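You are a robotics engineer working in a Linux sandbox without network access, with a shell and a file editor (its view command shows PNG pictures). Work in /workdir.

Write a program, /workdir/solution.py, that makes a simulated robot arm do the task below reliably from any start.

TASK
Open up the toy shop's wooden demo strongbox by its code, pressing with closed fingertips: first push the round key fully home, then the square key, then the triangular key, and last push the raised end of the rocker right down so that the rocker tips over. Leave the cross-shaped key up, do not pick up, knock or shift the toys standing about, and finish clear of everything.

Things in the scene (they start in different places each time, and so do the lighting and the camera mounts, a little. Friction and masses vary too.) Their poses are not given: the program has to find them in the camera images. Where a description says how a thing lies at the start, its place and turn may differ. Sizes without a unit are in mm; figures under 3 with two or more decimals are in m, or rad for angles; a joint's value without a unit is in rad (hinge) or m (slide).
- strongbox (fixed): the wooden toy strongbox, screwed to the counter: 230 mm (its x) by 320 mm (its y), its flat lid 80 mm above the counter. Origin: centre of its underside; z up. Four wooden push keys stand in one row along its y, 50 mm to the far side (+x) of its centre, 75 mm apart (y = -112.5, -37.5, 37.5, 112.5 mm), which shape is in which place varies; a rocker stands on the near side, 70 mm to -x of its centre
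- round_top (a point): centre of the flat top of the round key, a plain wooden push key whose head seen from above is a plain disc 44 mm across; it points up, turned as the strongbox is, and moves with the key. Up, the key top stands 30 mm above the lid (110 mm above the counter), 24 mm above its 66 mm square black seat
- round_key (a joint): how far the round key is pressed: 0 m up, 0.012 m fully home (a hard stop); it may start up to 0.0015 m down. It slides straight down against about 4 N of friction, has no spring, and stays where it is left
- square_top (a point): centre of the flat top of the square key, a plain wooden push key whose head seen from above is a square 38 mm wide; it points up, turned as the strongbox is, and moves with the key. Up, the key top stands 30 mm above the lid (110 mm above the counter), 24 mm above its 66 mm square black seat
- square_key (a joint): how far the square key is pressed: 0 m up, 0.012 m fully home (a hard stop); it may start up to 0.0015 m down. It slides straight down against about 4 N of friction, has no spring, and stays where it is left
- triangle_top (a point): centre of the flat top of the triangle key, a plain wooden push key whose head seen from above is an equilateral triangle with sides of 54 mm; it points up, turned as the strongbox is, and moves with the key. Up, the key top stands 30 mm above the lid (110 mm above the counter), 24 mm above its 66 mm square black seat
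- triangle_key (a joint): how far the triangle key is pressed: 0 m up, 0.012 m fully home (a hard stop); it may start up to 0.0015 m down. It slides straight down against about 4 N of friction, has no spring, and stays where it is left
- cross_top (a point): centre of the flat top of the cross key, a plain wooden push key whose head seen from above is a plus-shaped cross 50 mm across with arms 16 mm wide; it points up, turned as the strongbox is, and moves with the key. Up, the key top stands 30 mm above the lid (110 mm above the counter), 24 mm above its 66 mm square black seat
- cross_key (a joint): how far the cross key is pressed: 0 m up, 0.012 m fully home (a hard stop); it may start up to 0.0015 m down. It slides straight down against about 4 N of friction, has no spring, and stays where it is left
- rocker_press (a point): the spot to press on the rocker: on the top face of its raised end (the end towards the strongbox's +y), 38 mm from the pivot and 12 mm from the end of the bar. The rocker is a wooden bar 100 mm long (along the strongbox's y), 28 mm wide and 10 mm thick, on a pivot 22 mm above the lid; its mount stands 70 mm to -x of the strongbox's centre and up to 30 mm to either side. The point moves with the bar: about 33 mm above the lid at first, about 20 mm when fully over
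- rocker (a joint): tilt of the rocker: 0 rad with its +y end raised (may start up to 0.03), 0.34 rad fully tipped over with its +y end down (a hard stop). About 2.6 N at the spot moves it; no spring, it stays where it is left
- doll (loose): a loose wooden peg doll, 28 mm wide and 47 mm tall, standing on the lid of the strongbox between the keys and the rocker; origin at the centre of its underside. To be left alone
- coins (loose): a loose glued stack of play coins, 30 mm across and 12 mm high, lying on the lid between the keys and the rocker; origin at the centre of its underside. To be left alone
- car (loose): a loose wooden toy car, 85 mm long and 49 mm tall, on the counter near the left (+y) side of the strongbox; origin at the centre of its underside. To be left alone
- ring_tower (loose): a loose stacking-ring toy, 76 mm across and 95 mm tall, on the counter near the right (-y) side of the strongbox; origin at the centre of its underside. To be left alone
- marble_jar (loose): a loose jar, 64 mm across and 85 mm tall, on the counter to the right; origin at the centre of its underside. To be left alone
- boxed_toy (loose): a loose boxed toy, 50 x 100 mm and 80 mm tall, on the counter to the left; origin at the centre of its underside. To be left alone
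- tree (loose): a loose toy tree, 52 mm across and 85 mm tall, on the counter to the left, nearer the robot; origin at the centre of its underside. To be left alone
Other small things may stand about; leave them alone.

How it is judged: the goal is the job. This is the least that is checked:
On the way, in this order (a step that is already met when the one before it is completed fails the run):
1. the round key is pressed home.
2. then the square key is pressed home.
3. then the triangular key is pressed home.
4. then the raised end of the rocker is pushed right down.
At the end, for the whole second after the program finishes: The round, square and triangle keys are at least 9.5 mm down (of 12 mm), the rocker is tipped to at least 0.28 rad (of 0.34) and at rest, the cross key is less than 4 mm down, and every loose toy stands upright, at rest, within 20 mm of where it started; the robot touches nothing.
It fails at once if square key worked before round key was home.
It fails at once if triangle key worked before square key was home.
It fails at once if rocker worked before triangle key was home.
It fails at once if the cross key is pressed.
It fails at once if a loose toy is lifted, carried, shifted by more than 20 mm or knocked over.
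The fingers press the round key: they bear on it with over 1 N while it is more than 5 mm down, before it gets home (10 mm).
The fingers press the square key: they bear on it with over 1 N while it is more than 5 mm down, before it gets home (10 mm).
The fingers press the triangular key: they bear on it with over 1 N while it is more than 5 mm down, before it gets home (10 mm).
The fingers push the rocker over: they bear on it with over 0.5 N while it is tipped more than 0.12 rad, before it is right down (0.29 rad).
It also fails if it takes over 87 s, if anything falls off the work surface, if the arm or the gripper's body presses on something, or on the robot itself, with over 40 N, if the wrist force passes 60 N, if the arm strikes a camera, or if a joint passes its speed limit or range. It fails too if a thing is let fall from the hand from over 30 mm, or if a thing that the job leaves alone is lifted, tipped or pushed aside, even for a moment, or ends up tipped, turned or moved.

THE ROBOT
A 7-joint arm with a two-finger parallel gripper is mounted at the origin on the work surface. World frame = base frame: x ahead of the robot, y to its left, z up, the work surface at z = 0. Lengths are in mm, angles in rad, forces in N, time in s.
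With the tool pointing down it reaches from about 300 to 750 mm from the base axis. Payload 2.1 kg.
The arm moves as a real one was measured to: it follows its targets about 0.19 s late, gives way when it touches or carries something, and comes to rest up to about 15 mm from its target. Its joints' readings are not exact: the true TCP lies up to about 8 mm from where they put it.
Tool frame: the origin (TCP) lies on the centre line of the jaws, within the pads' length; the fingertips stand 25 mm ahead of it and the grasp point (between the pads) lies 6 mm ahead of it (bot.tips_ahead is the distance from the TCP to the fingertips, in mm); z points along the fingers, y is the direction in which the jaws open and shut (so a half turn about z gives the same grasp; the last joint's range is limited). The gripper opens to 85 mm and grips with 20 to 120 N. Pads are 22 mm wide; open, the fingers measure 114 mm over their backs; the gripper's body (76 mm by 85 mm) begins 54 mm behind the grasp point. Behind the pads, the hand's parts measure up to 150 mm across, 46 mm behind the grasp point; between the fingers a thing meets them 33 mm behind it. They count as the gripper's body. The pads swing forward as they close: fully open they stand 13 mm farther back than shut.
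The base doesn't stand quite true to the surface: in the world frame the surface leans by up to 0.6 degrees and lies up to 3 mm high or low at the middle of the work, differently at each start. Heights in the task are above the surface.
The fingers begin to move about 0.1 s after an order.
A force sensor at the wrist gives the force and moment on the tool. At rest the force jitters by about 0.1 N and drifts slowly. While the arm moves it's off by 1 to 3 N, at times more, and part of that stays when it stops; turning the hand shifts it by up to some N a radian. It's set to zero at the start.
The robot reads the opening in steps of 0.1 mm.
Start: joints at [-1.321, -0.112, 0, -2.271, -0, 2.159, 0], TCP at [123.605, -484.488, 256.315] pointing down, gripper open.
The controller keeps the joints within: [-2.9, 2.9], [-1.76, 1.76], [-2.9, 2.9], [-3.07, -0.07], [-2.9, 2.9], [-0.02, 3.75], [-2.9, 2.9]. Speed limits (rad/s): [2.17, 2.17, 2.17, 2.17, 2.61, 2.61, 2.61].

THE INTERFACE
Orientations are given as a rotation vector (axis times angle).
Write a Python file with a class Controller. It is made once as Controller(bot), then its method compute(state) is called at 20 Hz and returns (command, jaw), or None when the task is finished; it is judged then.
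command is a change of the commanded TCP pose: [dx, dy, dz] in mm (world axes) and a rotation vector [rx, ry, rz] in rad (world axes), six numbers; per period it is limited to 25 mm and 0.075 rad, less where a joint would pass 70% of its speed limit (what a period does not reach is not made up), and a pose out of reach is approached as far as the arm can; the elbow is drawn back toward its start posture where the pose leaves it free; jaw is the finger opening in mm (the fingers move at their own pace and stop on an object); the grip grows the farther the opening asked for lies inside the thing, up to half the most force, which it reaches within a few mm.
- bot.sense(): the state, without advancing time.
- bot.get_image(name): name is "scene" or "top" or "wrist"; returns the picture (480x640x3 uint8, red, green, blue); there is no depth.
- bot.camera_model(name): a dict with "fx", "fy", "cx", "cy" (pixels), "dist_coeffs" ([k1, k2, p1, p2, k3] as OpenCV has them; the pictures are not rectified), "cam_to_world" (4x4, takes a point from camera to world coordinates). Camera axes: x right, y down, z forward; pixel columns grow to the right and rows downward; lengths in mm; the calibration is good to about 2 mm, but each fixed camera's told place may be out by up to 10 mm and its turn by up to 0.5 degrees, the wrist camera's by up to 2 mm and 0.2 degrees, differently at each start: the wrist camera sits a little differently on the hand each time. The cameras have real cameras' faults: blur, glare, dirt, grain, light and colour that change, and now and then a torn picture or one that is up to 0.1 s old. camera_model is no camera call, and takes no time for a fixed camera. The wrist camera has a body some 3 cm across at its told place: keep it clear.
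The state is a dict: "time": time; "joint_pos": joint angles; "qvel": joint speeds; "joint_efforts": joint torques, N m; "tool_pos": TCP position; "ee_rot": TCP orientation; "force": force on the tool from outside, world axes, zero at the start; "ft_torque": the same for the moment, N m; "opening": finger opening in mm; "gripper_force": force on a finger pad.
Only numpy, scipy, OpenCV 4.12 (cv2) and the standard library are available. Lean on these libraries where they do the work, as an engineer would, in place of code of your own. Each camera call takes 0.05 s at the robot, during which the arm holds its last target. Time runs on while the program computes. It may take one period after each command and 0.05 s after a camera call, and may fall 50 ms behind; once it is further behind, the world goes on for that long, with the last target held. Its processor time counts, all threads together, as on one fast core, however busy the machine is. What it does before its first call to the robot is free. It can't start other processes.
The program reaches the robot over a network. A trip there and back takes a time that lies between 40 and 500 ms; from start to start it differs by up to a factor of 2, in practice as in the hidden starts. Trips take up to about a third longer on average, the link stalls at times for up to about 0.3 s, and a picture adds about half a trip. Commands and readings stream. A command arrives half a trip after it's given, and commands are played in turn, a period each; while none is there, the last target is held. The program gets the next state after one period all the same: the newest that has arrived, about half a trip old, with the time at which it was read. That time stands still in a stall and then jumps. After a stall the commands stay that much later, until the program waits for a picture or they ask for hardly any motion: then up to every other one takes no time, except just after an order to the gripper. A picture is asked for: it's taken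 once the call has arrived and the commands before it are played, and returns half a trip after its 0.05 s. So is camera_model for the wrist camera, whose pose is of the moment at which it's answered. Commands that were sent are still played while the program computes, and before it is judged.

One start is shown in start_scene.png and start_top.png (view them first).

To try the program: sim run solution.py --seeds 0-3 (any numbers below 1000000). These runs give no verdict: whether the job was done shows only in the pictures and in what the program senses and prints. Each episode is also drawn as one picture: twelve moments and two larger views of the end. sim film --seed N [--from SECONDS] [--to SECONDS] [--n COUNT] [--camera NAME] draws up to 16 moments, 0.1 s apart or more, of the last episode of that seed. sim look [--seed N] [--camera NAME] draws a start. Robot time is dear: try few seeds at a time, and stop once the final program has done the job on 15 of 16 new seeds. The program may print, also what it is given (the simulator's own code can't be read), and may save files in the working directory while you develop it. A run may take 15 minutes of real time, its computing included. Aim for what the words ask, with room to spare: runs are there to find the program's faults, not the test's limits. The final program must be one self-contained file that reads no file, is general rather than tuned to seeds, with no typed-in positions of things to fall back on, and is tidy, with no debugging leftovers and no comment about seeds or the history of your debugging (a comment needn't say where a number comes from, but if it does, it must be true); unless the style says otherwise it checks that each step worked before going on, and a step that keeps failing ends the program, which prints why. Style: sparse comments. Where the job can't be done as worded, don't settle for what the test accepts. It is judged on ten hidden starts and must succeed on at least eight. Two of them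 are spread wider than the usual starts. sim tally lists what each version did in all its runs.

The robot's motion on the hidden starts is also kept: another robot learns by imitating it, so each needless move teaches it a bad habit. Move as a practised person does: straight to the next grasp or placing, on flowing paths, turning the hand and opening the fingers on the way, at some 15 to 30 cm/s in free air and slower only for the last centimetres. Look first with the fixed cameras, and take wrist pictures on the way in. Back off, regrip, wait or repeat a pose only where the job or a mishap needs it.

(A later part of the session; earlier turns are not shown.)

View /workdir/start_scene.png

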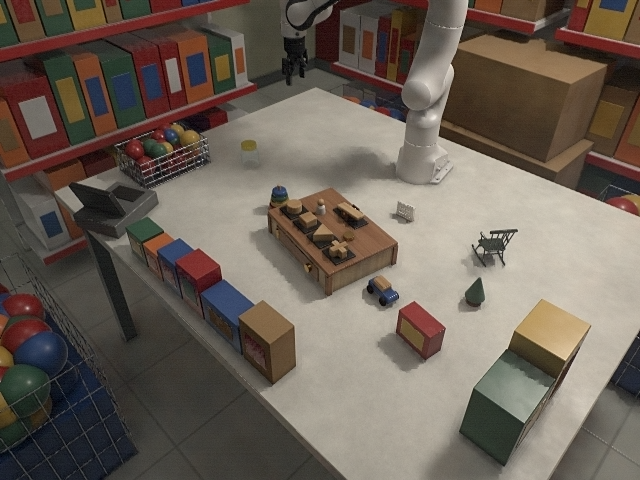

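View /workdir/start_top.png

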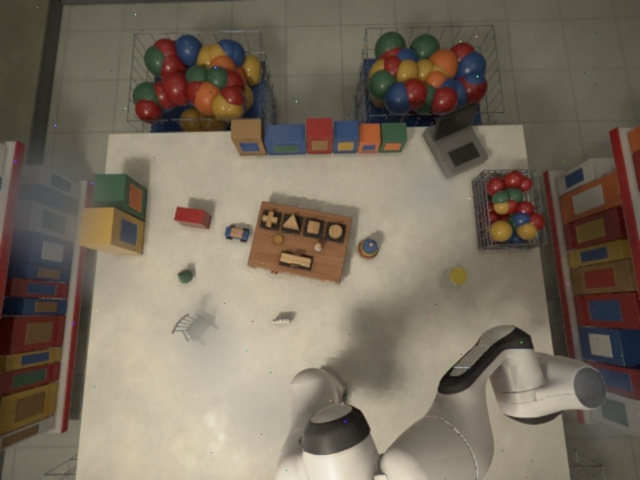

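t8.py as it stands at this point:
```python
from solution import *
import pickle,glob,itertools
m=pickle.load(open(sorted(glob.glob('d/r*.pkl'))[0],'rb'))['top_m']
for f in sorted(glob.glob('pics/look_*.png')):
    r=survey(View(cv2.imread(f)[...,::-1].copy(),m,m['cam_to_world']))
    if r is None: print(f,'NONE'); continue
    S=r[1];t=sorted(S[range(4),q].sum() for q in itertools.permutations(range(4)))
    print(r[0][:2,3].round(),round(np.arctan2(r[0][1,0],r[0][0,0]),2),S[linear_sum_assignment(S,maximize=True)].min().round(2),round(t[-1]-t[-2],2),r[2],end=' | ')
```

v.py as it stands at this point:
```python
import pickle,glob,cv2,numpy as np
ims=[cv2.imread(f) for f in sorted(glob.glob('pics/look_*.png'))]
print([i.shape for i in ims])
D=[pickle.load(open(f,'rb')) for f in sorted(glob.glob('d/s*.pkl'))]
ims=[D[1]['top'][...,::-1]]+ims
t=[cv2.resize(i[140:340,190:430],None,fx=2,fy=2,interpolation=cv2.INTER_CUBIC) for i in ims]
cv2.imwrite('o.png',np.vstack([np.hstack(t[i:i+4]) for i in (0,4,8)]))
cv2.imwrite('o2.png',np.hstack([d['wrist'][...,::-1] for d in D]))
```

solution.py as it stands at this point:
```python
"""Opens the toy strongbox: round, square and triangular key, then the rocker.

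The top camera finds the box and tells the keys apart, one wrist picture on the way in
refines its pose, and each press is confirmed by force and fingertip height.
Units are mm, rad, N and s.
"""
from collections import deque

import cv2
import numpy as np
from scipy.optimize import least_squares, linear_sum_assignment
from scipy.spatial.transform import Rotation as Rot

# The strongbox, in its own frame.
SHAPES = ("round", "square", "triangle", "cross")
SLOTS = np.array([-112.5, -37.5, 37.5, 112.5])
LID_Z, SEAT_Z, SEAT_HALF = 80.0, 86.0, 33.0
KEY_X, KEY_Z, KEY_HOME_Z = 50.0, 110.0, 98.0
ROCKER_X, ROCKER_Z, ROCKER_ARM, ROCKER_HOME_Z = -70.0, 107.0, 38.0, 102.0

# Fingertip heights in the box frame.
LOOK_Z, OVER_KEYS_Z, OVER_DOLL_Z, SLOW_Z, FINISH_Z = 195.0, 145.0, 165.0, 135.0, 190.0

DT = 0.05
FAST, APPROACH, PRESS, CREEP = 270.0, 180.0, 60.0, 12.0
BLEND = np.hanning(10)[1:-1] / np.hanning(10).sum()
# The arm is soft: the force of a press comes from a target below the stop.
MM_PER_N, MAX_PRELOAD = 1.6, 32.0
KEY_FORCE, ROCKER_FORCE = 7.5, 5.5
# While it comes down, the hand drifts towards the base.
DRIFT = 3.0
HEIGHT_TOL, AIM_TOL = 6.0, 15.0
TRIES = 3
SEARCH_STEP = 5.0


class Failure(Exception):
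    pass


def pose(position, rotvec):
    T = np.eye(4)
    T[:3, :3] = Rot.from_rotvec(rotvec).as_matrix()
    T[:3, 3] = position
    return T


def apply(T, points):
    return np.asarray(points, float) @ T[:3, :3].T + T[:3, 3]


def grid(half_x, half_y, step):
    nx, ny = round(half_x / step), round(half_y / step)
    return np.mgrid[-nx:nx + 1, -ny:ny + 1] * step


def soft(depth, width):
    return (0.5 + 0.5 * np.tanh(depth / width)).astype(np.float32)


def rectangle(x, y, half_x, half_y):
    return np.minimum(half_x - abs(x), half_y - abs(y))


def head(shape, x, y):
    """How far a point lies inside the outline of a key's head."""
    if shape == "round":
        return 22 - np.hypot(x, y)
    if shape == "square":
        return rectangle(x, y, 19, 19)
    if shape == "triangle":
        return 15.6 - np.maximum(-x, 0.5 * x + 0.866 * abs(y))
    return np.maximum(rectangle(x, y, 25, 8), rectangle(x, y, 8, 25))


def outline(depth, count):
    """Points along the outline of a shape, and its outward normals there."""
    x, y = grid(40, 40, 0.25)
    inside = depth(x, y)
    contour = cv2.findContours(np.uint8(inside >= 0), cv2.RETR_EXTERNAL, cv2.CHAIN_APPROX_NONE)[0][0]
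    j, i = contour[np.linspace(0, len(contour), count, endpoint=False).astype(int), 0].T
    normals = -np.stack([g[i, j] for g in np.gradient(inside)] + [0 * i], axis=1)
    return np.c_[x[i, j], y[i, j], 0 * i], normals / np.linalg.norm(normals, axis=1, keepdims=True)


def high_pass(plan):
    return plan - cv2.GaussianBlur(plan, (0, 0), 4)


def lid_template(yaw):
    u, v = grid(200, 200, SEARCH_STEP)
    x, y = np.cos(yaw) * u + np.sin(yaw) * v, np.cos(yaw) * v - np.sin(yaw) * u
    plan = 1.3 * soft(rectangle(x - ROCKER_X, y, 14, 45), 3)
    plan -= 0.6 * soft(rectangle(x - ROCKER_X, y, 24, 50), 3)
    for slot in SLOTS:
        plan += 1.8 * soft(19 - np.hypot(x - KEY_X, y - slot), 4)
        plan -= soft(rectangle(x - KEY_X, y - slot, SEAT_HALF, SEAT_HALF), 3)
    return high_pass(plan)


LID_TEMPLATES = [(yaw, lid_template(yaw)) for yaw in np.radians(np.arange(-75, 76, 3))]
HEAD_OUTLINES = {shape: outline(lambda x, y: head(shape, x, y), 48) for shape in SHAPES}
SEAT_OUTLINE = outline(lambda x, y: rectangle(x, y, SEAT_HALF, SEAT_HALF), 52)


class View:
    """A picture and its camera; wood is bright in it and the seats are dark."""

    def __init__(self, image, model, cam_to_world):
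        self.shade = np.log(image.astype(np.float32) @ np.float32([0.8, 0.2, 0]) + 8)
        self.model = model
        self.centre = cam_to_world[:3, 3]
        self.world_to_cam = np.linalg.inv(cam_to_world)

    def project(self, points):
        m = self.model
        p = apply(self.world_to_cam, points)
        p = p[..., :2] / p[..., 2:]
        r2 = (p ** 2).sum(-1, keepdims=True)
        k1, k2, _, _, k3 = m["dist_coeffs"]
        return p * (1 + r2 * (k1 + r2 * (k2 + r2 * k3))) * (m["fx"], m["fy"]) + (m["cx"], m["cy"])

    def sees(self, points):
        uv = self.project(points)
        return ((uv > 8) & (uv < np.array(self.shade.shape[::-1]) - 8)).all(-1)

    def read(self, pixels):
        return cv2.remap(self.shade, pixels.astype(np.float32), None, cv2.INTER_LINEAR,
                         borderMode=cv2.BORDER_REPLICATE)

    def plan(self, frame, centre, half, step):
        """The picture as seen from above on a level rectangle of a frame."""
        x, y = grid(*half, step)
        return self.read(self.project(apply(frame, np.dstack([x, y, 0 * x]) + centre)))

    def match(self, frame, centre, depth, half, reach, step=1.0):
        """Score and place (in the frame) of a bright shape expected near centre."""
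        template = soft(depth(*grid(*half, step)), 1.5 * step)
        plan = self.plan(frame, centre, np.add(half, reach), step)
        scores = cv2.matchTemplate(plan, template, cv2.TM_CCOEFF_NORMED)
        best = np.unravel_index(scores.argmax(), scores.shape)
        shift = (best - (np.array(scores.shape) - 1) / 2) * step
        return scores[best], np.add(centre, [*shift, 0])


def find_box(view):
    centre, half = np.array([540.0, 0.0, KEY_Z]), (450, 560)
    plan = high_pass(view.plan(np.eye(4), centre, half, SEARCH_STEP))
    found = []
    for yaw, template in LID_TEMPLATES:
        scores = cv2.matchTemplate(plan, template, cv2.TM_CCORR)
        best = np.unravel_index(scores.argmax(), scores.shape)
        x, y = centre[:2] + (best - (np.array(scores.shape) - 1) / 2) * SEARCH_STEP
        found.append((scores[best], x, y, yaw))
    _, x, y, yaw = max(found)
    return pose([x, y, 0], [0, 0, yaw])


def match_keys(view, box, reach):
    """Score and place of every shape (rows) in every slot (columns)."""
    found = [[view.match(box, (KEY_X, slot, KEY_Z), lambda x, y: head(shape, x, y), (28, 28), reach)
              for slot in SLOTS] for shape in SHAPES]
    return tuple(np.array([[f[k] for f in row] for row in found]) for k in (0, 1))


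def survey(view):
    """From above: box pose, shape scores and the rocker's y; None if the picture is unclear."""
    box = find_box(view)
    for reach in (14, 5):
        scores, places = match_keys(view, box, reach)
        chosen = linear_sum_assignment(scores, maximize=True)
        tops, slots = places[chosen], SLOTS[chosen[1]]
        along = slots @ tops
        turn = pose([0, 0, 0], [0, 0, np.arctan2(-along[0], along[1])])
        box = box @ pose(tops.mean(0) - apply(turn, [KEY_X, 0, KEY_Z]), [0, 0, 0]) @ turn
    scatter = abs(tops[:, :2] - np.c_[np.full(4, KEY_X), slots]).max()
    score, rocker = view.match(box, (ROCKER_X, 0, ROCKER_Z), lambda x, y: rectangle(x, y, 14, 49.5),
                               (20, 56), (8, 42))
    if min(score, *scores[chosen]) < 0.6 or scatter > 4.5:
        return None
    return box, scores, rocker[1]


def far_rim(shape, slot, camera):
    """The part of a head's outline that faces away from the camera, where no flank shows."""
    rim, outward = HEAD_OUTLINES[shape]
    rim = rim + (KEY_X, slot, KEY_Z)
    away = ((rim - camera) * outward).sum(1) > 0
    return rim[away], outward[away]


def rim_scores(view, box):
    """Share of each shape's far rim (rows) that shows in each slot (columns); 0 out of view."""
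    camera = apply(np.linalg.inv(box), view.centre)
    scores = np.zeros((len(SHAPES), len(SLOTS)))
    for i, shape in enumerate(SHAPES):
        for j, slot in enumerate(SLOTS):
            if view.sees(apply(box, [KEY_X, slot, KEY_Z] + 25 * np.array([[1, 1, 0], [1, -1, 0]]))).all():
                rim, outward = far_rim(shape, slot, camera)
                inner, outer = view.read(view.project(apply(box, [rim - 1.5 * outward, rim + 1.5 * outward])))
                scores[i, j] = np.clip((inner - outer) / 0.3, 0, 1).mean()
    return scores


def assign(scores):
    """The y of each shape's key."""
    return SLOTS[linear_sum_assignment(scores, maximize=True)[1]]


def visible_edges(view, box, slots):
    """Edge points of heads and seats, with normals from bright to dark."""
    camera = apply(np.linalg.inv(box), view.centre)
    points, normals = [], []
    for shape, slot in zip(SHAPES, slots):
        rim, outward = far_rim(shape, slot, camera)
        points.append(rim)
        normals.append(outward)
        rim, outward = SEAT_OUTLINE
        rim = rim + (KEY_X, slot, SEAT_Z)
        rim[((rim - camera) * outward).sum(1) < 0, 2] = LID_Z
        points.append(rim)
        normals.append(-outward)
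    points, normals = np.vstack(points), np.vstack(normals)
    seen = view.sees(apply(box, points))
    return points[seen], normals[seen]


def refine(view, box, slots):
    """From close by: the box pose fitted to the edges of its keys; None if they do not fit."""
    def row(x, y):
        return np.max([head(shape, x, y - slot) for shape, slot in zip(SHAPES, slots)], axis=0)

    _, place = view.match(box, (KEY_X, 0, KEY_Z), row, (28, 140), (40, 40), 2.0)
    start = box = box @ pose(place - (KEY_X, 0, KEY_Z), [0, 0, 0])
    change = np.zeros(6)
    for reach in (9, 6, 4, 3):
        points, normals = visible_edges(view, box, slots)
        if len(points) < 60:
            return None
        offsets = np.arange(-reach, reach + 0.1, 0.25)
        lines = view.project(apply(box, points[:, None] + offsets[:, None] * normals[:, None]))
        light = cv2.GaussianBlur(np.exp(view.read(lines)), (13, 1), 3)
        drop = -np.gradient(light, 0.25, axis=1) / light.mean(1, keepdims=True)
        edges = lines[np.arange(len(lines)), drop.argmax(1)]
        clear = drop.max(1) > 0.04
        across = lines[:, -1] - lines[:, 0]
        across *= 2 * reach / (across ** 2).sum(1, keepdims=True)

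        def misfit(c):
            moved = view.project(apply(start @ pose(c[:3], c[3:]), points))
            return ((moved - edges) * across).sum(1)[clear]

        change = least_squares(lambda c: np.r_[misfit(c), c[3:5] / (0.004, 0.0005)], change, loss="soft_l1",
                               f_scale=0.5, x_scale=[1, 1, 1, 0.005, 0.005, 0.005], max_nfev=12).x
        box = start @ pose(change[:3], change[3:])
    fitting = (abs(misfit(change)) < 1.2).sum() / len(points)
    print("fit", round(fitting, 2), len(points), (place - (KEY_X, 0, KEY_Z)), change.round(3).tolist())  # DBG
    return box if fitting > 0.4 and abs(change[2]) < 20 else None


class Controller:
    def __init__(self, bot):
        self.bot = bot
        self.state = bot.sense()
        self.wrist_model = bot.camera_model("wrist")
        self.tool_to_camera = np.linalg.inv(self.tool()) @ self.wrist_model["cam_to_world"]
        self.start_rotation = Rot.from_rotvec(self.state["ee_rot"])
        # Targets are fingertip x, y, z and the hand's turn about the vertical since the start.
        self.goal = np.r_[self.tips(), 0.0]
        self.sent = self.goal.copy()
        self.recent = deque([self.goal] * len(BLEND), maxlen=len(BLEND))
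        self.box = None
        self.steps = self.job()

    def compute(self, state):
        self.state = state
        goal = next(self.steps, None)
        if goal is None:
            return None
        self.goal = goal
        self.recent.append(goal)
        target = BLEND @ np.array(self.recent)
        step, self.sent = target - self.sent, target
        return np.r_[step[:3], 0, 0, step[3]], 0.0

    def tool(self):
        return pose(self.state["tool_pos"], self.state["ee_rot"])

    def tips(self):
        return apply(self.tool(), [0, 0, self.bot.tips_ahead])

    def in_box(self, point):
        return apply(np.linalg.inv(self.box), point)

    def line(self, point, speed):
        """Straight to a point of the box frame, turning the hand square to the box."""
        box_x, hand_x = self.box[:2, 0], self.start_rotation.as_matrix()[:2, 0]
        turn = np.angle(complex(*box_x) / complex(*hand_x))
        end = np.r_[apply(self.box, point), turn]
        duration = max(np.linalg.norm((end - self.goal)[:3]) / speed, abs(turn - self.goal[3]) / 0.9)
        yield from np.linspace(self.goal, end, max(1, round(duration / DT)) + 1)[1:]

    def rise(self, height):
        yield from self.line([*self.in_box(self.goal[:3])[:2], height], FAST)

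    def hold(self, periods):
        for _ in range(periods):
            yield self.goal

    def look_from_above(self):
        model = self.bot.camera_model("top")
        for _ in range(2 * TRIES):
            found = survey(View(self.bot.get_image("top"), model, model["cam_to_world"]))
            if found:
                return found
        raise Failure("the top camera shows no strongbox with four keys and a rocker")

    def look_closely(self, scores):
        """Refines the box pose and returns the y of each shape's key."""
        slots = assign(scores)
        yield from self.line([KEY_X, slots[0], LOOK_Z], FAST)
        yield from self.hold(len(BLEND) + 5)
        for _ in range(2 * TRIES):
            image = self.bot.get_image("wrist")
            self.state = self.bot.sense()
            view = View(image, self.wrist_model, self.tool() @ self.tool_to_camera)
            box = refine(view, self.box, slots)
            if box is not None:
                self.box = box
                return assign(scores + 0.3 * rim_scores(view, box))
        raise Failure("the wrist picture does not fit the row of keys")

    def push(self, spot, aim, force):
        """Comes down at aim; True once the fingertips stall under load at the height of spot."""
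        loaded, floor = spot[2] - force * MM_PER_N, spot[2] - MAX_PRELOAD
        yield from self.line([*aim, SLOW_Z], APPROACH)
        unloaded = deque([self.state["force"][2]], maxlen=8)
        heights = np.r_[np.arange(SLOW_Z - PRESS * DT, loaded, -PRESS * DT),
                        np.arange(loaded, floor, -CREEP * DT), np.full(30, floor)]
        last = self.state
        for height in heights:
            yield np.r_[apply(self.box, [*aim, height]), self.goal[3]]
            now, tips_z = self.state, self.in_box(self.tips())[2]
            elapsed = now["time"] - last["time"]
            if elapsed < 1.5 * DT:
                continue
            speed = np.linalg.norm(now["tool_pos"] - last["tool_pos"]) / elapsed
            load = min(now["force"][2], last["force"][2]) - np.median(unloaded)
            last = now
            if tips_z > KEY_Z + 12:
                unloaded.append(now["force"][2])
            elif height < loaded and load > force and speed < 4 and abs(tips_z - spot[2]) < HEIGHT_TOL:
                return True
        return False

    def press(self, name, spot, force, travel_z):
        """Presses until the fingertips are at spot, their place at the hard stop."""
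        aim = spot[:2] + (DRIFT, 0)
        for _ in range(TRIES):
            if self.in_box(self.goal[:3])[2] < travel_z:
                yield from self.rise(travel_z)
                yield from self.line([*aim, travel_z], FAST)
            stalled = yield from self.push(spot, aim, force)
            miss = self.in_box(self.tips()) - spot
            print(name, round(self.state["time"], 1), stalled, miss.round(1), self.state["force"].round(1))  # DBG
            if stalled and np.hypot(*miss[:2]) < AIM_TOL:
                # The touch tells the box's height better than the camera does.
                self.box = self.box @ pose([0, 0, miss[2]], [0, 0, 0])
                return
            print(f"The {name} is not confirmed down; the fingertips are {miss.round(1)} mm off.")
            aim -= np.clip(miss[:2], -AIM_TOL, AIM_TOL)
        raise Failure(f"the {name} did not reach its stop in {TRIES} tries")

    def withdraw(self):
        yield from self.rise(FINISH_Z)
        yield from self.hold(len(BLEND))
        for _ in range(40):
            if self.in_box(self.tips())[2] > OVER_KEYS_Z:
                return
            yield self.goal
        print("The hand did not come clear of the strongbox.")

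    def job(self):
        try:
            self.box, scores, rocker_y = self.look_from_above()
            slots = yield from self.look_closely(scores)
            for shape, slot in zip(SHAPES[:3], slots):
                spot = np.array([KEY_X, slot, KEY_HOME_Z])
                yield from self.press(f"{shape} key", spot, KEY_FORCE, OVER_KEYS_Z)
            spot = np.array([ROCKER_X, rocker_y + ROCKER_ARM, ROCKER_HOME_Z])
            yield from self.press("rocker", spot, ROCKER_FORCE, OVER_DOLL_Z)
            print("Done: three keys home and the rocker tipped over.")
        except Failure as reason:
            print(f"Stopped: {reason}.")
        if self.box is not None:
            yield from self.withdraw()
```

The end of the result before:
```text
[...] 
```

```bash
cd /workdir; python3 - <<'E'
s=open('solution.py').read()
def rep(a,b):
    global s
    assert s.count(a)==1,a
    s=s.replace(a,b)
rep("change = np.zeros(6)","change = np.zeros(4)")
rep("start @ pose(c[:3], c[3:])","start @ level_pose(*c)")
rep('''least_squares(lambda c: np.r_[misfit(c), c[3:5] / (0.004, 0.0005)], change, loss="soft_l1",
                               f_scale=0.5, x_scale=[1, 1, 1, 0.005, 0.005, 0.005], max_nfev=12).x
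        box = start @ pose(change[:3], change[3:])''','''least_squares(misfit, change, loss="soft_l1", f_scale=0.5,
                               x_scale=[1, 1, 1, 0.005], max_nfev=12).x
        box = start @ level_pose(*change)''')
rep('''def apply(T''','''def level_pose(x, y, z, yaw=0.0):
    return pose([x, y, z], [0, 0, yaw])


def apply(T''')
rep("return pose([x, y, 0], [0, 0, yaw])","return level_pose(x, y, 0, yaw)")
rep("pose([0, 0, 0], [0, 0, np.arctan2(-along[0], along[1])])","level_pose(0, 0, 0, np.arctan2(-along[0], along[1]))")
rep("pose(tops.mean(0) - apply(turn, [KEY_X, 0, KEY_Z]), [0, 0, 0])","level_pose(*tops.mean(0) - apply(turn, [KEY_X, 0, KEY_Z]))")
rep("pose(place - (KEY_X, 0, KEY_Z), [0, 0, 0])","level_pose(*place - (KEY_X, 0, KEY_Z))")
rep("pose([0, 0, miss[2]], [0, 0, 0])","level_pose(0, 0, miss[2])")
rep("< 0.6 or","< 0.45 or")
rep('''        across = lines[:, -1]''','''        if clear.sum() < 40:
            return None
        across = lines[:, -1]''')
open('solution.py','w').write(s)
E
cat > t8.py <<'E'
from solution import *
import pickle,glob,itertools
m=pickle.load(open(sorted(glob.glob('d/r*.pkl'))[0],'rb'))['top_m'];out=[]
for n in range(12,52):
    im=cv2.imread(f'pics/look_{n}.png');v=View(im[...,::-1].copy(),m,m['cam_to_world']);b,S,ry=survey(v)
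    r=np.hypot(*apply(b,[[50,s,0] for s in assign(S)[:3]])[:,:2].T).max(); sc=S[linear_sum_assignment(S,maximize=True)].min()
    if sc<.8 or r>710 or abs(b[1,0])>.53: print(n+88,round(r),sc,b[1,0].round(2),assign(S))
    if sc<.8:
        u=v.project(apply(b,[0,0,100])).astype(int); out.append(cv2.resize(im[u[1]-60:u[1]+60,u[0]-70:u[0]+70],None,fx=4,fy=4,interpolation=2))
cv2.imwrite('o.png',np.hstack(out))
E
python3 t8.py
```

View /workdir/o.png

```text
100 721 0.88294315 -0.21 [  37.5  112.5 -112.5  -37.5]
103 720 0.8630656 0.12 [ 112.5  -37.5   37.5 -112.5]
106 712 0.87710947 -0.29 [ 112.5  -37.5 -112.5   37.5]
108 720 0.7006614 0.1 [ -37.5  112.5   37.5 -112.5]
112 721 0.839449 -0.26 [ -37.5  112.5   37.5 -112.5]
115 643 0.9051686 0.54 [-112.5  112.5   37.5  -37.5]
116 733 0.8834432 0.25 [  37.5 -112.5  -37.5  112.5]
117 689 0.66087765 -0.17 [ 112.5   37.5  -37.5 -112.5]
118 720 0.8775117 0.1 [ 112.5   37.5 -112.5  -37.5]
124 725 0.9081012 0.33 [-112.5  112.5  -37.5   37.5]
125 728 0.9043314 -0.01 [-112.5   37.5  112.5  -37.5]
126 634 0.86413956 0.6 [-112.5  -37.5  112.5   37.5]
130 640 0.8910796 -0.55 [ 112.5  -37.5   37.5 -112.5]
131 609 0.89311063 -0.57 [  37.5  -37.5 -112.5  112.5]
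137 683 0.72233444 -0.25 [-112.5   37.5  -37.5  112.5]
```

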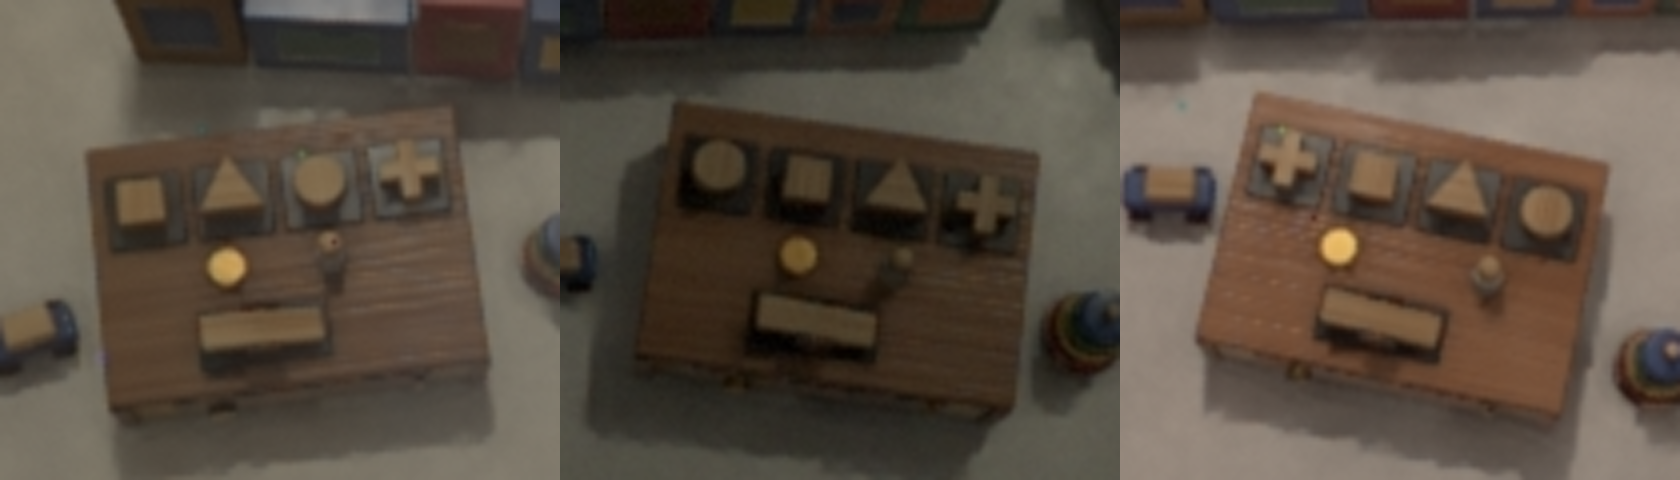

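```bash
cd /workdir; cat > t9.py <<'E'
import pickle,glob,numpy as np,itertools,io,contextlib,re
np.set_printoptions(suppress=True,linewidth=200,precision=2)
src=open('solution.py').read()
def mg(S):
    t=sorted(S[range(4),q].sum() for q in itertools.permutations(range(4))); return t[-1]-t[-2]
D=[pickle.load(open(f,'rb')) for f in sorted(glob.glob('d/r*.pkl'))]
for w in ('0.8, 0.2, 0','1, 0, -0.3','1, 0, -0.5','0.9, 0.3, -0.7'):
    g={}; exec(src.replace('image.astype(np.float32) @ np.float32([0.8, 0.2, 0])','np.maximum(image.astype(np.float32) @ np.float32([%s]),0)'%w),g); globals().update({k:v for k,v in g.items() if k[0]!='_'})
    m=D[0]['top_m'];A=[];lab=[]
    for f in sorted(glob.glob('pics/look_*.png')):
        r=survey(View(cv2.imread(f)[...,::-1].copy(),m,m['cam_to_world']))
        if r is None: print('none',f);continue
        S=r[1];A.append((S[linear_sum_assignment(S,maximize=True)].min(),mg(S)));lab+=list(assign(S))
    print(w,hash(tuple(lab)),np.sort(A,0)[:5].T); o=io.StringIO();M=[];E=[]
    for d in D:
        m=d['top_m'];box,S,ry=survey(View(d['top'][-1][0],m,m['cam_to_world'])); im,st=d['wrist'][-1]
        v=View(im,d['wrist_m'],pose(st['tool_pos'],st['ee_rot'])@d['he']); sl=assign(S)
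        with contextlib.redirect_stdout(o): b=refine(v,box,sl)
        M.append(mg(S+.3*rim_scores(v,b)))
        P=np.array([apply(np.linalg.inv(b),apply(pose(s['tool_pos'],s['ee_rot']),[0,0,25])) for s,_ in d['log'] if s['force'][2]>9])
        E.append(np.median(P[np.hypot(P[:,0]-50,P[:,1]-sl[0])<20,2])-98)
    print('  ',re.findall(r'fit (\S+)',o.getvalue()),np.array(M),np.array(E))
E
python3 t9.py
```

```text
0.8, 0.2, 0 -1227009060876824533 [[0.66 0.7  0.72 0.84 0.84]
 [0.07 0.08 0.09 0.09 0.09]]
   ['0.76', '0.68', '0.63', '0.65', '0.65', '0.62', '0.64', '0.64', '0.73', '0.62'] [0.39 0.32 0.34 0.31 0.2  0.24 0.32 0.33 0.36 0.26] [-0.31  2.68  2.51 -1.45  0.49  3.2  -0.87  3.59  1.1  -0.9 ]
1, 0, -0.3 -1227009060876824533 [[0.69 0.75 0.76 0.82 0.83]
 [0.07 0.08 0.08 0.08 0.08]]
   ['0.74', '0.67', '0.64', '0.63', '0.66', '0.64', '0.66', '0.63', '0.71', '0.62'] [0.36 0.29 0.31 0.28 0.2  0.23 0.29 0.3  0.34 0.24] [-0.48  2.38  2.32 -1.56  0.44  3.19 -0.94  3.58  0.92 -1.14]
1, 0, -0.5 -1227009060876824533 [[0.71 0.77 0.8  0.81 0.82]
 [0.06 0.07 0.07 0.07 0.07]]
   ['0.73', '0.68', '0.67', '0.63', '0.67', '0.59', '0.66', '0.62', '0.72', '0.62'] [0.32 0.28 0.29 0.26 0.23 0.22 0.26 0.29 0.32 0.23] [-0.62  2.21  2.12 -1.77  0.41  3.09 -0.94  3.6   0.72 -1.16]
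0.9, 0.3, -0.7 -1227009060876824533 [[0.72 0.77 0.8  0.8  0.81]
 [0.06 0.07 0.07 0.07 0.07]]
   ['0.72', '0.66', '0.65', '0.62', '0.66', '0.59', '0.64', '0.62', '0.72', '0.63'] [0.33 0.28 0.28 0.25 0.24 0.22 0.26 0.29 0.32 0.23] [-0.55  2.14  2.16 -1.79  0.42  3.1  -1.03  3.61  0.72 -1.18]
```

```bash
cd /workdir; python3 - <<'E'
s=open('solution.py').read()
def rep(a,b):
    global s
    assert s.count(a)==1,a
    s=s.replace(a,b)
s=''.join(l for l in s.splitlines(True) if '# DBG' not in l)
rep("        self.shade = np.log(image.astype(np.float32) @ np.float32([0.8, 0.2, 0]) + 8)\n",
"""        # Taking blue from red dims the grey glare on the seats.
        warmth = image.astype(np.float32) @ np.float32([1, 0, -0.4])
        self.shade = np.log(np.maximum(warmth, 0) + 8)
""")
rep("""                # The touch tells""","""                print(f"The {name} is at its stop, {miss.round(1)} mm from where it was expected.")
                # The touch tells""")
open('solution.py','w').write(s)
E
cat solution.py; cat solution.py > fault.py; cat >> fault.py <<'E'
_C=Controller
class Controller(_C):
    n=0
    def push(s,spot,aim,force):
        s.n+=1
        r=yield from super().push(spot,aim,force)
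        return r and s.n not in (2,5,6,7)
E
sim run fault.py --seeds 108; sim run solution.py --seeds 116-117;  sim run solution.py --seeds 137; sim run solution.py --seeds 126
```

```text
"""Opens the toy strongbox: round, square and triangular key, then the rocker.

The top camera finds the box and tells the keys apart, one wrist picture on the way in
refines its pose, and each press is confirmed by force and fingertip height.
Units are mm, rad, N and s.
"""
from collections import deque

import cv2
import numpy as np
from scipy.optimize import least_squares, linear_sum_assignment
from scipy.spatial.transform import Rotation as Rot

# The strongbox, in its own frame.
SHAPES = ("round", "square", "triangle", "cross")
SLOTS = np.array([-112.5, -37.5, 37.5, 112.5])
LID_Z, SEAT_Z, SEAT_HALF = 80.0, 86.0, 33.0
KEY_X, KEY_Z, KEY_HOME_Z = 50.0, 110.0, 98.0
ROCKER_X, ROCKER_Z, ROCKER_ARM, ROCKER_HOME_Z = -70.0, 107.0, 38.0, 102.0

# Fingertip heights in the box frame.
LOOK_Z, OVER_KEYS_Z, OVER_DOLL_Z, SLOW_Z, FINISH_Z = 195.0, 145.0, 165.0, 135.0, 190.0

DT = 0.05
FAST, APPROACH, PRESS, CREEP = 270.0, 180.0, 60.0, 12.0
BLEND = np.hanning(10)[1:-1] / np.hanning(10).sum()
# The arm is soft: the force of a press comes from a target below the stop.
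MM_PER_N, MAX_PRELOAD = 1.6, 32.0
KEY_FORCE, ROCKER_FORCE = 7.5, 5.5
# While it comes down, the hand drifts towards the base.
DRIFT = 3.0
HEIGHT_TOL, AIM_TOL = 6.0, 15.0
TRIES = 3
SEARCH_STEP = 5.0


class Failure(Exception):
    pass


def pose(position, rotvec):
    T = np.eye(4)
    T[:3, :3] = Rot.from_rotvec(rotvec).as_matrix()
    T[:3, 3] = position
    return T


def level_pose(x, y, z, yaw=0.0):
    return pose([x, y, z], [0, 0, yaw])


def apply(T, points):
    return np.asarray(points, float) @ T[:3, :3].T + T[:3, 3]


def grid(half_x, half_y, step):
    nx, ny = round(half_x / step), round(half_y / step)
    return np.mgrid[-nx:nx + 1, -ny:ny + 1] * step


def soft(depth, width):
    return (0.5 + 0.5 * np.tanh(depth / width)).astype(np.float32)


def rectangle(x, y, half_x, half_y):
    return np.minimum(half_x - abs(x), half_y - abs(y))


def head(shape, x, y):
    """How far a point lies inside the outline of a key's head."""
    if shape == "round":
        return 22 - np.hypot(x, y)
    if shape == "square":
        return rectangle(x, y, 19, 19)
    if shape == "triangle":
        return 15.6 - np.maximum(-x, 0.5 * x + 0.866 * abs(y))
    return np.maximum(rectangle(x, y, 25, 8), rectangle(x, y, 8, 25))


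def outline(depth, count):
    """Points along the outline of a shape, and its outward normals there."""
    x, y = grid(40, 40, 0.25)
    inside = depth(x, y)
    contour = cv2.findContours(np.uint8(inside >= 0), cv2.RETR_EXTERNAL, cv2.CHAIN_APPROX_NONE)[0][0]
    j, i = contour[np.linspace(0, len(contour), count, endpoint=False).astype(int), 0].T
    normals = -np.stack([g[i, j] for g in np.gradient(inside)] + [0 * i], axis=1)
    return np.c_[x[i, j], y[i, j], 0 * i], normals / np.linalg.norm(normals, axis=1, keepdims=True)


def high_pass(plan):
    return plan - cv2.GaussianBlur(plan, (0, 0), 4)


def lid_template(yaw):
    u, v = grid(200, 200, SEARCH_STEP)
    x, y = np.cos(yaw) * u + np.sin(yaw) * v, np.cos(yaw) * v - np.sin(yaw) * u
    plan = 1.3 * soft(rectangle(x - ROCKER_X, y, 14, 45), 3)
    plan -= 0.6 * soft(rectangle(x - ROCKER_X, y, 24, 50), 3)
    for slot in SLOTS:
        plan += 1.8 * soft(19 - np.hypot(x - KEY_X, y - slot), 4)
        plan -= soft(rectangle(x - KEY_X, y - slot, SEAT_HALF, SEAT_HALF), 3)
    return high_pass(plan)


LID_TEMPLATES = [(yaw, lid_template(yaw)) for yaw in np.radians(np.arange(-75, 76, 3))]
HEAD_OUTLINES = {shape: outline(lambda x, y: head(shape, x, y), 48) for shape in SHAPES}
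SEAT_OUTLINE = outline(lambda x, y: rectangle(x, y, SEAT_HALF, SEAT_HALF), 52)


class View:
    """A picture and its camera; wood is bright in it and the seats are dark."""

    def __init__(self, image, model, cam_to_world):
        # Taking blue from red dims the grey glare on the seats.
        warmth = image.astype(np.float32) @ np.float32([1, 0, -0.4])
        self.shade = np.log(np.maximum(warmth, 0) + 8)
        self.model = model
        self.centre = cam_to_world[:3, 3]
        self.world_to_cam = np.linalg.inv(cam_to_world)

    def project(self, points):
        m = self.model
        p = apply(self.world_to_cam, points)
        p = p[..., :2] / p[..., 2:]
        r2 = (p ** 2).sum(-1, keepdims=True)
        k1, k2, _, _, k3 = m["dist_coeffs"]
        return p * (1 + r2 * (k1 + r2 * (k2 + r2 * k3))) * (m["fx"], m["fy"]) + (m["cx"], m["cy"])

    def sees(self, points):
        uv = self.project(points)
        return ((uv > 8) & (uv < np.array(self.shade.shape[::-1]) - 8)).all(-1)

    def read(self, pixels):
        return cv2.remap(self.shade, pixels.astype(np.float32), None, cv2.INTER_LINEAR,
                         borderMode=cv2.BORDER_REPLICATE)

    def plan(self, frame, centre, half, step):
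        """The picture as seen from above on a level rectangle of a frame."""
        x, y = grid(*half, step)
        return self.read(self.project(apply(frame, np.dstack([x, y, 0 * x]) + centre)))

    def match(self, frame, centre, depth, half, reach, step=1.0):
        """Score and place (in the frame) of a bright shape expected near centre."""
        template = soft(depth(*grid(*half, step)), 1.5 * step)
        plan = self.plan(frame, centre, np.add(half, reach), step)
        scores = cv2.matchTemplate(plan, template, cv2.TM_CCOEFF_NORMED)
        best = np.unravel_index(scores.argmax(), scores.shape)
        shift = (best - (np.array(scores.shape) - 1) / 2) * step
        return scores[best], np.add(centre, [*shift, 0])


def find_box(view):
    centre, half = np.array([540.0, 0.0, KEY_Z]), (450, 560)
    plan = high_pass(view.plan(np.eye(4), centre, half, SEARCH_STEP))
    found = []
    for yaw, template in LID_TEMPLATES:
        scores = cv2.matchTemplate(plan, template, cv2.TM_CCORR)
        best = np.unravel_index(scores.argmax(), scores.shape)
        x, y = centre[:2] + (best - (np.array(scores.shape) - 1) / 2) * SEARCH_STEP
        found.append((scores[best], x, y, yaw))
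    _, x, y, yaw = max(found)
    return level_pose(x, y, 0, yaw)


def match_keys(view, box, reach):
    """Score and place of every shape (rows) in every slot (columns)."""
    found = [[view.match(box, (KEY_X, slot, KEY_Z), lambda x, y: head(shape, x, y), (28, 28), reach)
              for slot in SLOTS] for shape in SHAPES]
    return tuple(np.array([[f[k] for f in row] for row in found]) for k in (0, 1))


def survey(view):
    """From above: box pose, shape scores and the rocker's y; None if the picture is unclear."""
    box = find_box(view)
    for reach in (14, 5):
        scores, places = match_keys(view, box, reach)
        chosen = linear_sum_assignment(scores, maximize=True)
        tops, slots = places[chosen], SLOTS[chosen[1]]
        along = slots @ tops
        turn = level_pose(0, 0, 0, np.arctan2(-along[0], along[1]))
        box = box @ level_pose(*tops.mean(0) - apply(turn, [KEY_X, 0, KEY_Z])) @ turn
    scatter = abs(tops[:, :2] - np.c_[np.full(4, KEY_X), slots]).max()
    score, rocker = view.match(box, (ROCKER_X, 0, ROCKER_Z), lambda x, y: rectangle(x, y, 14, 49.5),
                               (20, 56), (8, 42))
    if min(score, *scores[chosen]) < 0.45 or scatter > 4.5:
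        return None
    return box, scores, rocker[1]


def far_rim(shape, slot, camera):
    """The part of a head's outline that faces away from the camera, where no flank shows."""
    rim, outward = HEAD_OUTLINES[shape]
    rim = rim + (KEY_X, slot, KEY_Z)
    away = ((rim - camera) * outward).sum(1) > 0
    return rim[away], outward[away]


def rim_scores(view, box):
    """Share of each shape's far rim (rows) that shows in each slot (columns); 0 out of view."""
    camera = apply(np.linalg.inv(box), view.centre)
    scores = np.zeros((len(SHAPES), len(SLOTS)))
    for i, shape in enumerate(SHAPES):
        for j, slot in enumerate(SLOTS):
            if view.sees(apply(box, [KEY_X, slot, KEY_Z] + 25 * np.array([[1, 1, 0], [1, -1, 0]]))).all():
                rim, outward = far_rim(shape, slot, camera)
                inner, outer = view.read(view.project(apply(box, [rim - 1.5 * outward, rim + 1.5 * outward])))
                scores[i, j] = np.clip((inner - outer) / 0.3, 0, 1).mean()
    return scores


def assign(scores):
    """The y of each shape's key."""
    return SLOTS[linear_sum_assignment(scores, maximize=True)[1]]


def visible_edges(view, box, slots):
    """Edge points of heads and seats, with normals from bright to dark."""
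    camera = apply(np.linalg.inv(box), view.centre)
    points, normals = [], []
    for shape, slot in zip(SHAPES, slots):
        rim, outward = far_rim(shape, slot, camera)
        points.append(rim)
        normals.append(outward)
        rim, outward = SEAT_OUTLINE
        rim = rim + (KEY_X, slot, SEAT_Z)
        rim[((rim - camera) * outward).sum(1) < 0, 2] = LID_Z
        points.append(rim)
        normals.append(-outward)
    points, normals = np.vstack(points), np.vstack(normals)
    seen = view.sees(apply(box, points))
    return points[seen], normals[seen]


def refine(view, box, slots):
    """From close by: the box pose fitted to the edges of its keys; None if they do not fit."""
    def row(x, y):
        return np.max([head(shape, x, y - slot) for shape, slot in zip(SHAPES, slots)], axis=0)

    _, place = view.match(box, (KEY_X, 0, KEY_Z), row, (28, 140), (40, 40), 2.0)
    start = box = box @ level_pose(*place - (KEY_X, 0, KEY_Z))
    change = np.zeros(4)
    for reach in (9, 6, 4, 3):
        points, normals = visible_edges(view, box, slots)
        if len(points) < 60:
            return None
        offsets = np.arange(-reach, reach + 0.1, 0.25)
        lines = view.project(apply(box, points[:, None] + offsets[:, None] * normals[:, None]))
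        light = cv2.GaussianBlur(np.exp(view.read(lines)), (13, 1), 3)
        drop = -np.gradient(light, 0.25, axis=1) / light.mean(1, keepdims=True)
        edges = lines[np.arange(len(lines)), drop.argmax(1)]
        clear = drop.max(1) > 0.04
        if clear.sum() < 40:
            return None
        across = lines[:, -1] - lines[:, 0]
        across *= 2 * reach / (across ** 2).sum(1, keepdims=True)

        def misfit(c):
            moved = view.project(apply(start @ level_pose(*c), points))
            return ((moved - edges) * across).sum(1)[clear]

        change = least_squares(misfit, change, loss="soft_l1", f_scale=0.5,
                               x_scale=[1, 1, 1, 0.005], max_nfev=12).x
        box = start @ level_pose(*change)
    fitting = (abs(misfit(change)) < 1.2).sum() / len(points)
    return box if fitting > 0.4 and abs(change[2]) < 20 else None


class Controller:
    def __init__(self, bot):
        self.bot = bot
        self.state = bot.sense()
        self.wrist_model = bot.camera_model("wrist")
        self.tool_to_camera = np.linalg.inv(self.tool()) @ self.wrist_model["cam_to_world"]
        self.start_rotation = Rot.from_rotvec(self.state["ee_rot"])
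        # Targets are fingertip x, y, z and the hand's turn about the vertical since the start.
        self.goal = np.r_[self.tips(), 0.0]
        self.sent = self.goal.copy()
        self.recent = deque([self.goal] * len(BLEND), maxlen=len(BLEND))
        self.box = None
        self.steps = self.job()

    def compute(self, state):
        self.state = state
        goal = next(self.steps, None)
        if goal is None:
            return None
        self.goal = goal
        self.recent.append(goal)
        target = BLEND @ np.array(self.recent)
        step, self.sent = target - self.sent, target
        return np.r_[step[:3], 0, 0, step[3]], 0.0

    def tool(self):
        return pose(self.state["tool_pos"], self.state["ee_rot"])

    def tips(self):
        return apply(self.tool(), [0, 0, self.bot.tips_ahead])

    def in_box(self, point):
        return apply(np.linalg.inv(self.box), point)

    def line(self, point, speed):
        """Straight to a point of the box frame, turning the hand square to the box."""
        box_x, hand_x = self.box[:2, 0], self.start_rotation.as_matrix()[:2, 0]
        turn = np.angle(complex(*box_x) / complex(*hand_x))
        end = np.r_[apply(self.box, point), turn]
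        duration = max(np.linalg.norm((end - self.goal)[:3]) / speed, abs(turn - self.goal[3]) / 0.9)
        yield from np.linspace(self.goal, end, max(1, round(duration / DT)) + 1)[1:]

    def rise(self, height):
        yield from self.line([*self.in_box(self.goal[:3])[:2], height], FAST)

    def hold(self, periods):
        for _ in range(periods):
            yield self.goal

    def look_from_above(self):
        model = self.bot.camera_model("top")
        for _ in range(2 * TRIES):
            found = survey(View(self.bot.get_image("top"), model, model["cam_to_world"]))
            if found:
                return found
        raise Failure("the top camera shows no strongbox with four keys and a rocker")

    def look_closely(self, scores):
        """Refines the box pose and returns the y of each shape's key."""
        slots = assign(scores)
        yield from self.line([KEY_X, slots[0], LOOK_Z], FAST)
        yield from self.hold(len(BLEND) + 5)
        for _ in range(2 * TRIES):
            image = self.bot.get_image("wrist")
            self.state = self.bot.sense()
            view = View(image, self.wrist_model, self.tool() @ self.tool_to_camera)
            box = refine(view, self.box, slots)
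            if box is not None:
                self.box = box
                return assign(scores + 0.3 * rim_scores(view, box))
        raise Failure("the wrist picture does not fit the row of keys")

    def push(self, spot, aim, force):
        """Comes down at aim; True once the fingertips stall under load at the height of spot."""
        loaded, floor = spot[2] - force * MM_PER_N, spot[2] - MAX_PRELOAD
        yield from self.line([*aim, SLOW_Z], APPROACH)
        unloaded = deque([self.state["force"][2]], maxlen=8)
        heights = np.r_[np.arange(SLOW_Z - PRESS * DT, loaded, -PRESS * DT),
                        np.arange(loaded, floor, -CREEP * DT), np.full(30, floor)]
        last = self.state
        for height in heights:
            yield np.r_[apply(self.box, [*aim, height]), self.goal[3]]
            now, tips_z = self.state, self.in_box(self.tips())[2]
            elapsed = now["time"] - last["time"]
            if elapsed < 1.5 * DT:
                continue
            speed = np.linalg.norm(now["tool_pos"] - last["tool_pos"]) / elapsed
            load = min(now["force"][2], last["force"][2]) - np.median(unloaded)
            last = now
            if tips_z > KEY_Z + 12:
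                unloaded.append(now["force"][2])
            elif height < loaded and load > force and speed < 4 and abs(tips_z - spot[2]) < HEIGHT_TOL:
                return True
        return False

    def press(self, name, spot, force, travel_z):
        """Presses until the fingertips are at spot, their place at the hard stop."""
        aim = spot[:2] + (DRIFT, 0)
        for _ in range(TRIES):
            if self.in_box(self.goal[:3])[2] < travel_z:
                yield from self.rise(travel_z)
                yield from self.line([*aim, travel_z], FAST)
            stalled = yield from self.push(spot, aim, force)
            miss = self.in_box(self.tips()) - spot
            if stalled and np.hypot(*miss[:2]) < AIM_TOL:
                print(f"The {name} is at its stop, {miss.round(1)} mm from where it was expected.")
                # The touch tells the box's height better than the camera does.
                self.box = self.box @ level_pose(0, 0, miss[2])
                return
            print(f"The {name} is not confirmed down; the fingertips are {miss.round(1)} mm off.")
            aim -= np.clip(miss[:2], -AIM_TOL, AIM_TOL)
        raise Failure(f"the {name} did not reach its stop in {TRIES} tries")

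    def withdraw(self):
        yield from self.rise(FINISH_Z)
        yield from self.hold(len(BLEND))
        for _ in range(40):
            if self.in_box(self.tips())[2] > OVER_KEYS_Z:
                return
            yield self.goal
        print("The hand did not come clear of the strongbox.")

    def job(self):
        try:
            self.box, scores, rocker_y = self.look_from_above()
            slots = yield from self.look_closely(scores)
            for shape, slot in zip(SHAPES[:3], slots):
                spot = np.array([KEY_X, slot, KEY_HOME_Z])
                yield from self.press(f"{shape} key", spot, KEY_FORCE, OVER_KEYS_Z)
            spot = np.array([ROCKER_X, rocker_y + ROCKER_ARM, ROCKER_HOME_Z])
            yield from self.press("rocker", spot, ROCKER_FORCE, OVER_DOLL_Z)
            print("Done: three keys home and the rocker tipped over.")
        except Failure as reason:
            print(f"Stopped: {reason}.")
        if self.box is not None:
            yield from self.withdraw()
seed 108: ran (25.58 s)
  peaks (forces smoothed over 0.04 s; joint_speed as a share of its limit): {'wrist_N': 16.23, 'joint_speed': 0.5}
  printed:
    The round key is at its stop, [-4.  -3.3  0.2] mm from where it was expected.
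    The square key is not confirmed down; the fingertips are [-4.2 -5.9  0.7] mm off.
    The square key is at its stop, [5.3 1.5 0.8] mm from where it was expected.
    The triangle key is at its stop, [ 2.2 -4.8 -0.2] mm from where it was expected.
    The rocker is not confirmed down; the fingertips are [ 2.3 -0.4 -1. ] mm off.
    The rocker is not confirmed down; the fingertips are [-0.3 -2.5 -0.5] mm off.
    The rocker is not confirmed down; the fingertips are [ 0.2 -1.8 -0.6] mm off.
    Stopped: the rocker did not reach its stop in 3 tries.
seed 108 drawn, picture: /workdir/pics/film_15_108.png
1 run
seed 116: ran (20.03 s, 0.12 s of it while the program computed)
  peaks (forces smoothed over 0.04 s; joint_speed as a share of its limit): {'wrist_N': 17.08, 'joint_speed': 0.44}
  printed:
    The round key is at its stop, [-5.1 -4.  -0.3] mm from where it was expected.
    The square key is at its stop, [-5.6 -1.7  0.2] mm from where it was expected.
    The triangle key is at its stop, [ 1.5 -1.4 -0. ] mm from where it was expected.
    The rocker is at its stop, [1.9 0.3 0. ] mm from where it was expected.
    Done: three keys home and the rocker tipped over.
seed 117: ran (17.19 s, 0.08 s of it while the program computed)
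  peaks (forces smoothed over 0.04 s; joint_speed as a share of its limit): {'wrist_N': 15.56, 'joint_speed': 0.43}
  printed:
    The round key is at its stop, [-4.6 -3.7 -0.2] mm from where it was expected.
    The square key is at its stop, [ 1.2 -2.6 -0.3] mm from where it was expected.
    The triangle key is at its stop, [-0.4 -3.3 -0.4] mm from where it was expected.
    The rocker is at its stop, [1.8 1.5 0.1] mm from where it was expected.
    Done: three keys home and the rocker tipped over.
seed 116 drawn, picture: /workdir/pics/film_17_116.png
seed 117 drawn, picture: /workdir/pics/film_17_117.png
2 run
seed 137: ran (16.67 s, 0.07 s of it while the program computed)
  peaks (forces smoothed over 0.04 s; joint_speed as a share of its limit): {'wrist_N': 16.87, 'joint_speed': 0.3}
  printed:
    The round key is at its stop, [-5.   1.7  2.3] mm from where it was expected.
    The square key is at its stop, [-4.2 -5.3 -0.1] mm from where it was expected.
    The triangle key is at its stop, [ 2.4 -4.2  0.2] mm from where it was expected.
    The rocker is at its stop, [ 2.1 -0.  -0.5] mm from where it was expected.
    Done: three keys home and the rocker tipped over.
seed 137 drawn, picture: /workdir/pics/film_18_137.png
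1 run
seed 126: ran (19.22 s, 0.08 s of it while the program computed)
  peaks (forces smoothed over 0.04 s; joint_speed as a share of its limit): {'wrist_N': 22.14, 'joint_speed': 0.33}
  printed:
    The round key is at its stop, [-1.3  3.9  3.8] mm from where it was expected.
    The square key is at its stop, [ 0.7 -3.7 -0.3] mm from where it was expected.
    The triangle key is at its stop, [ 1.3 -2.6 -0.8] mm from where it was expected.
    The rocker is at its stop, [ 1.1 -1.2  1.5] mm from where it was expected.
    Done: three keys home and the rocker tipped over.
seed 126 drawn, picture: /workdir/pics/film_19_126.png
1 run
```

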